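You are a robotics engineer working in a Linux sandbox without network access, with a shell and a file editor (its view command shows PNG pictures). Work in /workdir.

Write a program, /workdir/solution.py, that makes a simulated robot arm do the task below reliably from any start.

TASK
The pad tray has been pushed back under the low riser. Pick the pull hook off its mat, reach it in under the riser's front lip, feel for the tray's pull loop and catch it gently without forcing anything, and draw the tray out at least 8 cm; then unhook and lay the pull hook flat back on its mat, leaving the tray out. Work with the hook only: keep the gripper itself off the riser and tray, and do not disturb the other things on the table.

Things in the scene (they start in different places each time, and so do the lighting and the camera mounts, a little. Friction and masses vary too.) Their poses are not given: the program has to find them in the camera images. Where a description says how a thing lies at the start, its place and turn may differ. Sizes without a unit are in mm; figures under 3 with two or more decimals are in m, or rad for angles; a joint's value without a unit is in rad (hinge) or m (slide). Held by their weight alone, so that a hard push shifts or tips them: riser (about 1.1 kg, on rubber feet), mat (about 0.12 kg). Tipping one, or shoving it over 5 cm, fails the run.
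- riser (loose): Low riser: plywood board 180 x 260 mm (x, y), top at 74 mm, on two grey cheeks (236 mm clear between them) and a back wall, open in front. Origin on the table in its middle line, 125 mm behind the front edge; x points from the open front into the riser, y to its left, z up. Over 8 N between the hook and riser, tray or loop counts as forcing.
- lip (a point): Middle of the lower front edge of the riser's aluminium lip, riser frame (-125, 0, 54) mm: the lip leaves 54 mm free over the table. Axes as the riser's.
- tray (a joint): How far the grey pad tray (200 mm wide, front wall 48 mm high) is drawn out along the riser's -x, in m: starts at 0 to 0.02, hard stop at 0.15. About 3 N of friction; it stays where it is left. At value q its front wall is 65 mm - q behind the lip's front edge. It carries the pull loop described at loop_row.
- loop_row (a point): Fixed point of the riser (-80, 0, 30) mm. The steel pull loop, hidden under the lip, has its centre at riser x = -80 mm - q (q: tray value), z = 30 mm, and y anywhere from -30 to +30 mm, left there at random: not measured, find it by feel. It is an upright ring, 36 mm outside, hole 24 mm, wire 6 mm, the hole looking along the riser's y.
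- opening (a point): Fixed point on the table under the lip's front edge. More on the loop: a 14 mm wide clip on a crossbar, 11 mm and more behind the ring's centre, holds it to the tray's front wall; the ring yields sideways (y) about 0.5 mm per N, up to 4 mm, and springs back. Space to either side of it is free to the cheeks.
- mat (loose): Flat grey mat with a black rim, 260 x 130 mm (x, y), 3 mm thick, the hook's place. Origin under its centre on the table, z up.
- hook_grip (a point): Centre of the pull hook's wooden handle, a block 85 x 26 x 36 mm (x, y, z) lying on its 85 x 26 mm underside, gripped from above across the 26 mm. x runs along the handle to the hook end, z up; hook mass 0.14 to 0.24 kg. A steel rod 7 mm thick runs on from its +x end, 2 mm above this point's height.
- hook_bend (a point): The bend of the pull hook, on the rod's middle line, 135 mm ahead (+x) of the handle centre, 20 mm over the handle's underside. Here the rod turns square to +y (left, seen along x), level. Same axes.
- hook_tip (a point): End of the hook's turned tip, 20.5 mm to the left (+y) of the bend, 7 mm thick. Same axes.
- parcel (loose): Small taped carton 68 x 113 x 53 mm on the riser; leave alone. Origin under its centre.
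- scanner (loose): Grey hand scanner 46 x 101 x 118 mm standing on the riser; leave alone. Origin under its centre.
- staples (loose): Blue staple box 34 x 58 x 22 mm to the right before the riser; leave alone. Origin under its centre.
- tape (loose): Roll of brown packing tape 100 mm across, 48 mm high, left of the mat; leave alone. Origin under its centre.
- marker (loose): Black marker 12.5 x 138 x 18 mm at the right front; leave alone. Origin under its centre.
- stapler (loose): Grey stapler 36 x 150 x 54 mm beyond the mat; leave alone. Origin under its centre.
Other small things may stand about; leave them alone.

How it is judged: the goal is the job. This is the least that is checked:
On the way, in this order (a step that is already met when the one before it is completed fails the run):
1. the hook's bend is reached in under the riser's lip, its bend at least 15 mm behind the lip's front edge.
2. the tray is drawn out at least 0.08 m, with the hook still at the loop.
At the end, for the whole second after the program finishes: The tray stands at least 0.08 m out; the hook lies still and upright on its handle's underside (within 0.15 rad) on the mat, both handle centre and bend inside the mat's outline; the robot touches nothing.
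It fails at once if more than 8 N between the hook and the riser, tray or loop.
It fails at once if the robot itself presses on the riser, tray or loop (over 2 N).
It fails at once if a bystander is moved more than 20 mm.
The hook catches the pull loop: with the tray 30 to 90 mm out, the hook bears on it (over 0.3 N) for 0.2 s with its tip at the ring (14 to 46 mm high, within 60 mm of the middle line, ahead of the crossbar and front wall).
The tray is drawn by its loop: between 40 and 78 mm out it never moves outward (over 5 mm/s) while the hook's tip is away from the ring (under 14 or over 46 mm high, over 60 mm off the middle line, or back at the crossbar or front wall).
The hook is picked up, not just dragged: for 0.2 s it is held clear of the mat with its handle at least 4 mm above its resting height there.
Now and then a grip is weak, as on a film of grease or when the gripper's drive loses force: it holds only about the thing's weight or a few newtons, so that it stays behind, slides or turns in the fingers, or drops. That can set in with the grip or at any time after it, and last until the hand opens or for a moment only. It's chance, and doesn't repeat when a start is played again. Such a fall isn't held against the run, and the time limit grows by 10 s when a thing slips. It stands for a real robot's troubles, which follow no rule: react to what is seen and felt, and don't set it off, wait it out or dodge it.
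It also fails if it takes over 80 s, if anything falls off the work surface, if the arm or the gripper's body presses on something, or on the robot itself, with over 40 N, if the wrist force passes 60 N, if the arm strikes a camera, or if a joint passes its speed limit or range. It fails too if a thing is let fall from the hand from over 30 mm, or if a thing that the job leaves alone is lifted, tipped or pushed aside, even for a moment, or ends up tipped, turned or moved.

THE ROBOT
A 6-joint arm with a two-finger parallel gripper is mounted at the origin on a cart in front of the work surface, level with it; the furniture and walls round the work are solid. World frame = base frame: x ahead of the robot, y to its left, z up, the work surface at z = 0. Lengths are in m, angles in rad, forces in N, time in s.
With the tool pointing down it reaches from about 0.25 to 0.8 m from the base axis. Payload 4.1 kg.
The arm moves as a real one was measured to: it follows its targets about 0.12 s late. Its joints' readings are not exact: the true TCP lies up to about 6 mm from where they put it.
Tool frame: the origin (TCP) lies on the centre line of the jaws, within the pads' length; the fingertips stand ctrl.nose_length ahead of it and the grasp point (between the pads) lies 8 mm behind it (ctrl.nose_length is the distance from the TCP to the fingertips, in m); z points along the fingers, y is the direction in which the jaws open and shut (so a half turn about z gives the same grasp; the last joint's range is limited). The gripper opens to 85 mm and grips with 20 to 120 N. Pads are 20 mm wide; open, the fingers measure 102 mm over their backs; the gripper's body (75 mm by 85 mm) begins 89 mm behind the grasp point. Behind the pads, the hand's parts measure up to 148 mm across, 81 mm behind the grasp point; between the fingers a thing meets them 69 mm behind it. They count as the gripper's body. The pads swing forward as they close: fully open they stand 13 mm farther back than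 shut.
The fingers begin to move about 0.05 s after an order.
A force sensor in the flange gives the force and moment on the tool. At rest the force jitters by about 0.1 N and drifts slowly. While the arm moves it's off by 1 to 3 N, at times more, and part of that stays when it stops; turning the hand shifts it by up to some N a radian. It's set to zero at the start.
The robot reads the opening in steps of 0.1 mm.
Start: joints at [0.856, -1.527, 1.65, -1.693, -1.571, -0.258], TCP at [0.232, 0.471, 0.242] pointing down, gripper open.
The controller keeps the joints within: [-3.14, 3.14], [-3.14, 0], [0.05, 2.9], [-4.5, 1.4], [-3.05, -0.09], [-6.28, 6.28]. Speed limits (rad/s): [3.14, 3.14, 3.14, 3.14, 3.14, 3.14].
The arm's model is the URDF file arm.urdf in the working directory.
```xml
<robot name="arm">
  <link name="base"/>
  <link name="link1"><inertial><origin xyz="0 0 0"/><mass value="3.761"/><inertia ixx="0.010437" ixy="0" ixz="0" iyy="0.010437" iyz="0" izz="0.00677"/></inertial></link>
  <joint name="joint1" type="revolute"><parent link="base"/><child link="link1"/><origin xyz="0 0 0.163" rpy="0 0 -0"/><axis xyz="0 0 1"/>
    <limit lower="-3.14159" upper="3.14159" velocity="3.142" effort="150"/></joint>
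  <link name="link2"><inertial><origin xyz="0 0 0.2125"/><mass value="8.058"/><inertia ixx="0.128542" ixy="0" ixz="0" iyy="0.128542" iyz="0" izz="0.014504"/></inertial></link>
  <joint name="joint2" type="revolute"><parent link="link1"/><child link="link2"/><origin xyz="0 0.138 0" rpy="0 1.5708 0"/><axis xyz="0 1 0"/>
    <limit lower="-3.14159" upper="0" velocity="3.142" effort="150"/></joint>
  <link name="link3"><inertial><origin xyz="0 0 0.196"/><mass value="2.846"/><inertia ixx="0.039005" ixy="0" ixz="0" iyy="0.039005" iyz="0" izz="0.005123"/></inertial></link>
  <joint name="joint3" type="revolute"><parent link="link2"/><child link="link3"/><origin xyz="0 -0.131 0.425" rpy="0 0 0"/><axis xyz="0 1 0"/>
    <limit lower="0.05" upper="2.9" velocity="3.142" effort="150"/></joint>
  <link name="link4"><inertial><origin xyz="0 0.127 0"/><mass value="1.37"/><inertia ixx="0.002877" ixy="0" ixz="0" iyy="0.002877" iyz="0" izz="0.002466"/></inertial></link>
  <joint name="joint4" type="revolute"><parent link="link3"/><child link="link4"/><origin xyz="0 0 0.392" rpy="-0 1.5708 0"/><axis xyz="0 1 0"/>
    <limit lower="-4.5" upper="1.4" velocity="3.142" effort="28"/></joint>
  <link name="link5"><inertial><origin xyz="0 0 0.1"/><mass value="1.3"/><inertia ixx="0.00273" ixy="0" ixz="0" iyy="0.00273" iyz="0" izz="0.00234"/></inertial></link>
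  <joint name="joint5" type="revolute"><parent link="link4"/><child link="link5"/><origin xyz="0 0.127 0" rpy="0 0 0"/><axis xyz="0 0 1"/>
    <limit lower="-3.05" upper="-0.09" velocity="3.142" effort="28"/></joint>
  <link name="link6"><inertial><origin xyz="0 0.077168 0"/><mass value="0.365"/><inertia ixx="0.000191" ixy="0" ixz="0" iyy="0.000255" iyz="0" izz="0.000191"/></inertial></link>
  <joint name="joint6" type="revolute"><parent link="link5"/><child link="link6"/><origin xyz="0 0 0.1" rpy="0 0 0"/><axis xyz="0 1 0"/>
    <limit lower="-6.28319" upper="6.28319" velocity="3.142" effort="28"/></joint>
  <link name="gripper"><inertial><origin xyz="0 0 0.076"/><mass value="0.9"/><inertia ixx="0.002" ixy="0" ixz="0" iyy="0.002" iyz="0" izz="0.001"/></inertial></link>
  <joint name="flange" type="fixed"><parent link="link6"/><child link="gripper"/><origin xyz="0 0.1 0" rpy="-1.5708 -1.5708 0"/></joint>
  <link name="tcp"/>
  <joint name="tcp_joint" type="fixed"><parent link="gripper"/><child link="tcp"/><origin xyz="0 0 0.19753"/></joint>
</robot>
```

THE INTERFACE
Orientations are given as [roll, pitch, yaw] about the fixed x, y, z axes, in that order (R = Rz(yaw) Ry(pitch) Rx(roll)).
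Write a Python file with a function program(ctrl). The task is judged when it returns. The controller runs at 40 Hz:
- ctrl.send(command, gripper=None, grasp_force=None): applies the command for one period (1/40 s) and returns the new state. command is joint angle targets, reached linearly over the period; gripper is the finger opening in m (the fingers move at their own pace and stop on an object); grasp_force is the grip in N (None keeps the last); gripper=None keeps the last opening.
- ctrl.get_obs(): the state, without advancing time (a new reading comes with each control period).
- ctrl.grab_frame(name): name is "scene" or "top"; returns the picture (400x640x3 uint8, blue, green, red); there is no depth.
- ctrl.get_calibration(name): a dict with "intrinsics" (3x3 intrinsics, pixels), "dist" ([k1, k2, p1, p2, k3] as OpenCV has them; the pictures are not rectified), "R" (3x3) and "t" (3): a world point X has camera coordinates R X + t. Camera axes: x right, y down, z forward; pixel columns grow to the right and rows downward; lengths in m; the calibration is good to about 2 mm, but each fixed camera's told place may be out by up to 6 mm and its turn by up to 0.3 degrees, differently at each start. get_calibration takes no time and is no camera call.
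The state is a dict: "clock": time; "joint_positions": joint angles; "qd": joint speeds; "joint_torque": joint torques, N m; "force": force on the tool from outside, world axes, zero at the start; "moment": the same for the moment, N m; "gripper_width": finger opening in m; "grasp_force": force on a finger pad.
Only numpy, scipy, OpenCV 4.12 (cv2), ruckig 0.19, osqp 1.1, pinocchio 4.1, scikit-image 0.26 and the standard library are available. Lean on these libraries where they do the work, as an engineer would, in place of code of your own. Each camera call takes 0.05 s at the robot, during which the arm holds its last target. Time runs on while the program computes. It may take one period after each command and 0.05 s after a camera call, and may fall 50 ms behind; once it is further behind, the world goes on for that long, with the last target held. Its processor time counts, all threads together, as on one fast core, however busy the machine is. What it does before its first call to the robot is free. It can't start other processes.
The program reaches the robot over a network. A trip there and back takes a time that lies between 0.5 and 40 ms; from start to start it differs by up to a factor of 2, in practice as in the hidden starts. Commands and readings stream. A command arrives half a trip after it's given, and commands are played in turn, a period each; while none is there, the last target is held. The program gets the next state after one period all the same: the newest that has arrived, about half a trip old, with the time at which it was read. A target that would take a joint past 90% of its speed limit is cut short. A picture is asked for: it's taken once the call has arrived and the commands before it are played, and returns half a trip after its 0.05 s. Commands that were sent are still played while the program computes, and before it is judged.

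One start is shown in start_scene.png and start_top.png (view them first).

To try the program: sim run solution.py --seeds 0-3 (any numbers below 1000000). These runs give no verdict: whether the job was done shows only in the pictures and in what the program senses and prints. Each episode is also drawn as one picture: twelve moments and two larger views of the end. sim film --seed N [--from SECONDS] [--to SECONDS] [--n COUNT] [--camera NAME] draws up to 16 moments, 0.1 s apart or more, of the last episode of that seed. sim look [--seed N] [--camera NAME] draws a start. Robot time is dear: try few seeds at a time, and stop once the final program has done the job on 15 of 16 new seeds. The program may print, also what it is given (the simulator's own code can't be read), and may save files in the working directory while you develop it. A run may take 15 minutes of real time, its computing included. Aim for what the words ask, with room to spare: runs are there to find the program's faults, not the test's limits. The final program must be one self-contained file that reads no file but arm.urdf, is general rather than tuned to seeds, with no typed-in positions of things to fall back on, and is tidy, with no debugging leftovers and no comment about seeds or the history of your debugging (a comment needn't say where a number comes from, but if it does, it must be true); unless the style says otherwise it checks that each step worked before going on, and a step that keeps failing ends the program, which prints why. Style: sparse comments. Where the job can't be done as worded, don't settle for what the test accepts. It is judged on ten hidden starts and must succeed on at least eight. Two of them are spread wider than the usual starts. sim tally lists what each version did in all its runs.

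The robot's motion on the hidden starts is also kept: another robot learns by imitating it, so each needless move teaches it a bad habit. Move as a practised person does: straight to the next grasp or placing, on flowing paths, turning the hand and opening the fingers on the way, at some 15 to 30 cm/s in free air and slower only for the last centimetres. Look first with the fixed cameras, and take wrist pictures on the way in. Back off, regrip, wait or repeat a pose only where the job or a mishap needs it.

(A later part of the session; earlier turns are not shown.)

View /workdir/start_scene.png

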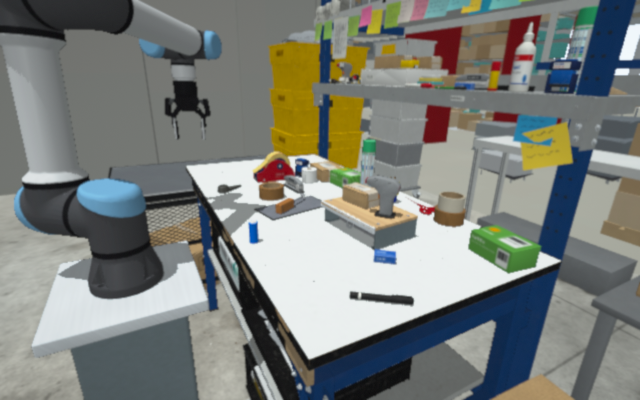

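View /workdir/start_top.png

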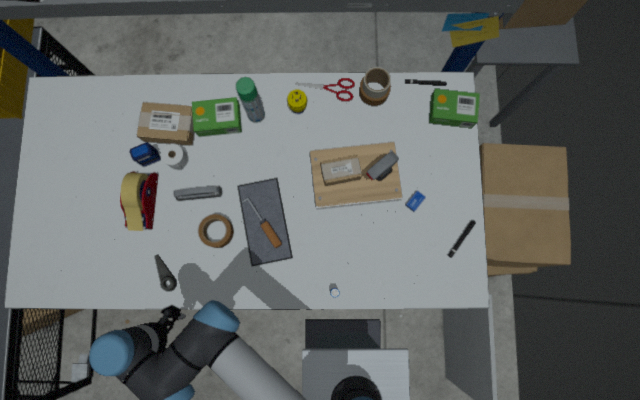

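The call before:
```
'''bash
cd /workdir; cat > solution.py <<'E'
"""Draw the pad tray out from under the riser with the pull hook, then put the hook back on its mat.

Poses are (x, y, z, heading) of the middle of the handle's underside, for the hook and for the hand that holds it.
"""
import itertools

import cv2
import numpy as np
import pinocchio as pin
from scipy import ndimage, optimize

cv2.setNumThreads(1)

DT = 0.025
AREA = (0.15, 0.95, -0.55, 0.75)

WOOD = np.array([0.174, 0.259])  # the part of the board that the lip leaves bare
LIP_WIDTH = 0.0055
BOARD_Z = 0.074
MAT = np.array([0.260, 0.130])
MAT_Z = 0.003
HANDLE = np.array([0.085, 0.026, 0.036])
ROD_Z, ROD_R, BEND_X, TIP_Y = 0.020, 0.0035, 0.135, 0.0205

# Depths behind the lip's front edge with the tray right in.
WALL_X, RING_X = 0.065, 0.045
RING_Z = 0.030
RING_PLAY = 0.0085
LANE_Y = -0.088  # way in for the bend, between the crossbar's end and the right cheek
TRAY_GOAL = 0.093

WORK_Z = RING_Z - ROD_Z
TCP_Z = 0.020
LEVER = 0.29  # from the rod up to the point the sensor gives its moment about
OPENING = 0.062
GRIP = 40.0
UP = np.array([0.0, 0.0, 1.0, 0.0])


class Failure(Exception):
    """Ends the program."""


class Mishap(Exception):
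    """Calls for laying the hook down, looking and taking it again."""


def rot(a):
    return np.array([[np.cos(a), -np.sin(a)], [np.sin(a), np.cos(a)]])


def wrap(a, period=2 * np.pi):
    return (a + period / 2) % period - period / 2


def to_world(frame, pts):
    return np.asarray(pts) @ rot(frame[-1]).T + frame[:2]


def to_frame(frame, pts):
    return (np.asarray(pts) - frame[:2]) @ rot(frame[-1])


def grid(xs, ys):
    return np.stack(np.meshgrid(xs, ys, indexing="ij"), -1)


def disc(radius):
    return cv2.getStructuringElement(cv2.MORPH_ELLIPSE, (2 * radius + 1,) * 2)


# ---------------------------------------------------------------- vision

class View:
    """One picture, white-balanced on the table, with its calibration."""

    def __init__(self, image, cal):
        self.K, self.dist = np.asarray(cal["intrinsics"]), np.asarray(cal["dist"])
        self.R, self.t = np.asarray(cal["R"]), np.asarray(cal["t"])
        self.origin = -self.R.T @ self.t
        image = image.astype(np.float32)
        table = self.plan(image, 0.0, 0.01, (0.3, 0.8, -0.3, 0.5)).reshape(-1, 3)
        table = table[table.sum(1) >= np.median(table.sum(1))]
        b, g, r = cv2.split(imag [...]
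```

View /workdir/pics/T.png

View /workdir/pics/O.png

```text
100 [ 0.636  0.066 -0.172] [0.487 0.426 0.212] None
101 None [ 0.525  0.335 -0.129] (array([ 0.493,  0.356, -0.287]), np.float64(0.025920484411334987))
111 None [0.492 0.284 0.276] (array([ 0.419,  0.28 , -0.153]), np.float64(0.025851184874010936))
115 [ 0.604 -0.129  0.071] [ 0.472  0.214 -0.082] None
116 None [ 0.488  0.292 -0.028] (array([0.422, 0.31 , 0.29 ]), np.float64(0.022235854944449886))
121 None [ 0.549  0.282 -0.09 ] (array([0.511, 0.275, 0.376]), np.float64(0.018709105667207394))
127 None [0.464 0.432 0.166] (array([ 0.506,  0.412, -3.135]), np.float64(0.02339699081877185))
137 None [ 0.483  0.22  -0.1  ] (array([ 0.435,  0.215, -0.007]), np.float64(0.02546928345673512))
138 [0.566 0.013 0.096] [ 0.453  0.28  -0.232] None
140 None [ 0.552  0.239 -0.202] (array([ 0.479,  0.267, -0.702]), np.float64(0.025818080086753886))
143 [ 0.606 -0.048  0.034] [ 0.489  0.242 -0.243] None
150 None [ 0.51   0.381 -0.26 ] (array([ 0.465,  0.39 , -0.506]), np.float64(0.026658562712358176))
151 None [0.485 0.208 0.214] (array([ 0.427,  0.217, -0.118]), np.float64(0.01893859117749877))
158 [ 0.641  0.031 -0.023] [0.479 0.286 0.241] None
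165 [ 0.569 -0.001  0.096] [0.493 0.272 0.253] None
169 None [0.485 0.418 0.091] (array([ 0.562,  0.415, -2.818]), np.float64(0.02103307359969912))
173 [ 0.591 -0.098 -0.034] [ 0.55   0.225 -0.201] None
175 None [ 0.423  0.196 -0.162] (array([ 0.373,  0.2  , -0.123]), np.float64(0.024417656155957836))
177 [ 0.538 -0.112 -0.015] [0.46  0.382 0.22 ] None
[ 0.018  0.521 -0.16  -0.183  0.408  0.213 -0.329] [0.028 0.675 0.138 0.13  0.584 0.463 0.283] [0.521 0.53  0.534 0.538 0.539 0.549 0.554 0.558 0.562 0.565 0.566 0.568 0.569 0.576 0.581 0.584 0.584 0.585 0.589 0.594 0.594 0.595 0.597 0.598 0.598 0.599 0.602 0.603 0.604 0.604 0.605 0.607 0.613
 0.614 0.616 0.618 0.62  0.623 0.624 0.628 0.628 0.63  0.633 0.633 0.635 0.637 0.64  0.64  0.64  0.641 0.644 0.65  0.652 0.653 0.654 0.654 0.659 0.66  0.66  0.665 0.675]
0 0.10000000000000002 22 0.054815491999999466
1 0.08000000000000002 18 0.05386295200000024
2 0.08000000000000002 11 0.05354873100000024
3 0.07 5 0.052160950000000206
4 0.08000000000000002 14 0.0557374829999997
5 0.08000000000000002 20 0.05504147200000009
6 0.08000000000000002 21 0.05544181300000073
7 0.08000000000000002 29 0.053853321000000065
8 0.08000000000000002 23 0.052779311000000106
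9 0.07 14 0.05440451199999963
10 0.08000000000000002 8 0.053135901000000096
11 0.08000000000000002 27 0.05265445000000035
[ 0.032  0.014 -0.009] 0.009789417000000356
[ 0.028  0.004 -0.084] 0.007346166000000487
[ 0.032  0.014 -0.029] 0.007048646000000325
```

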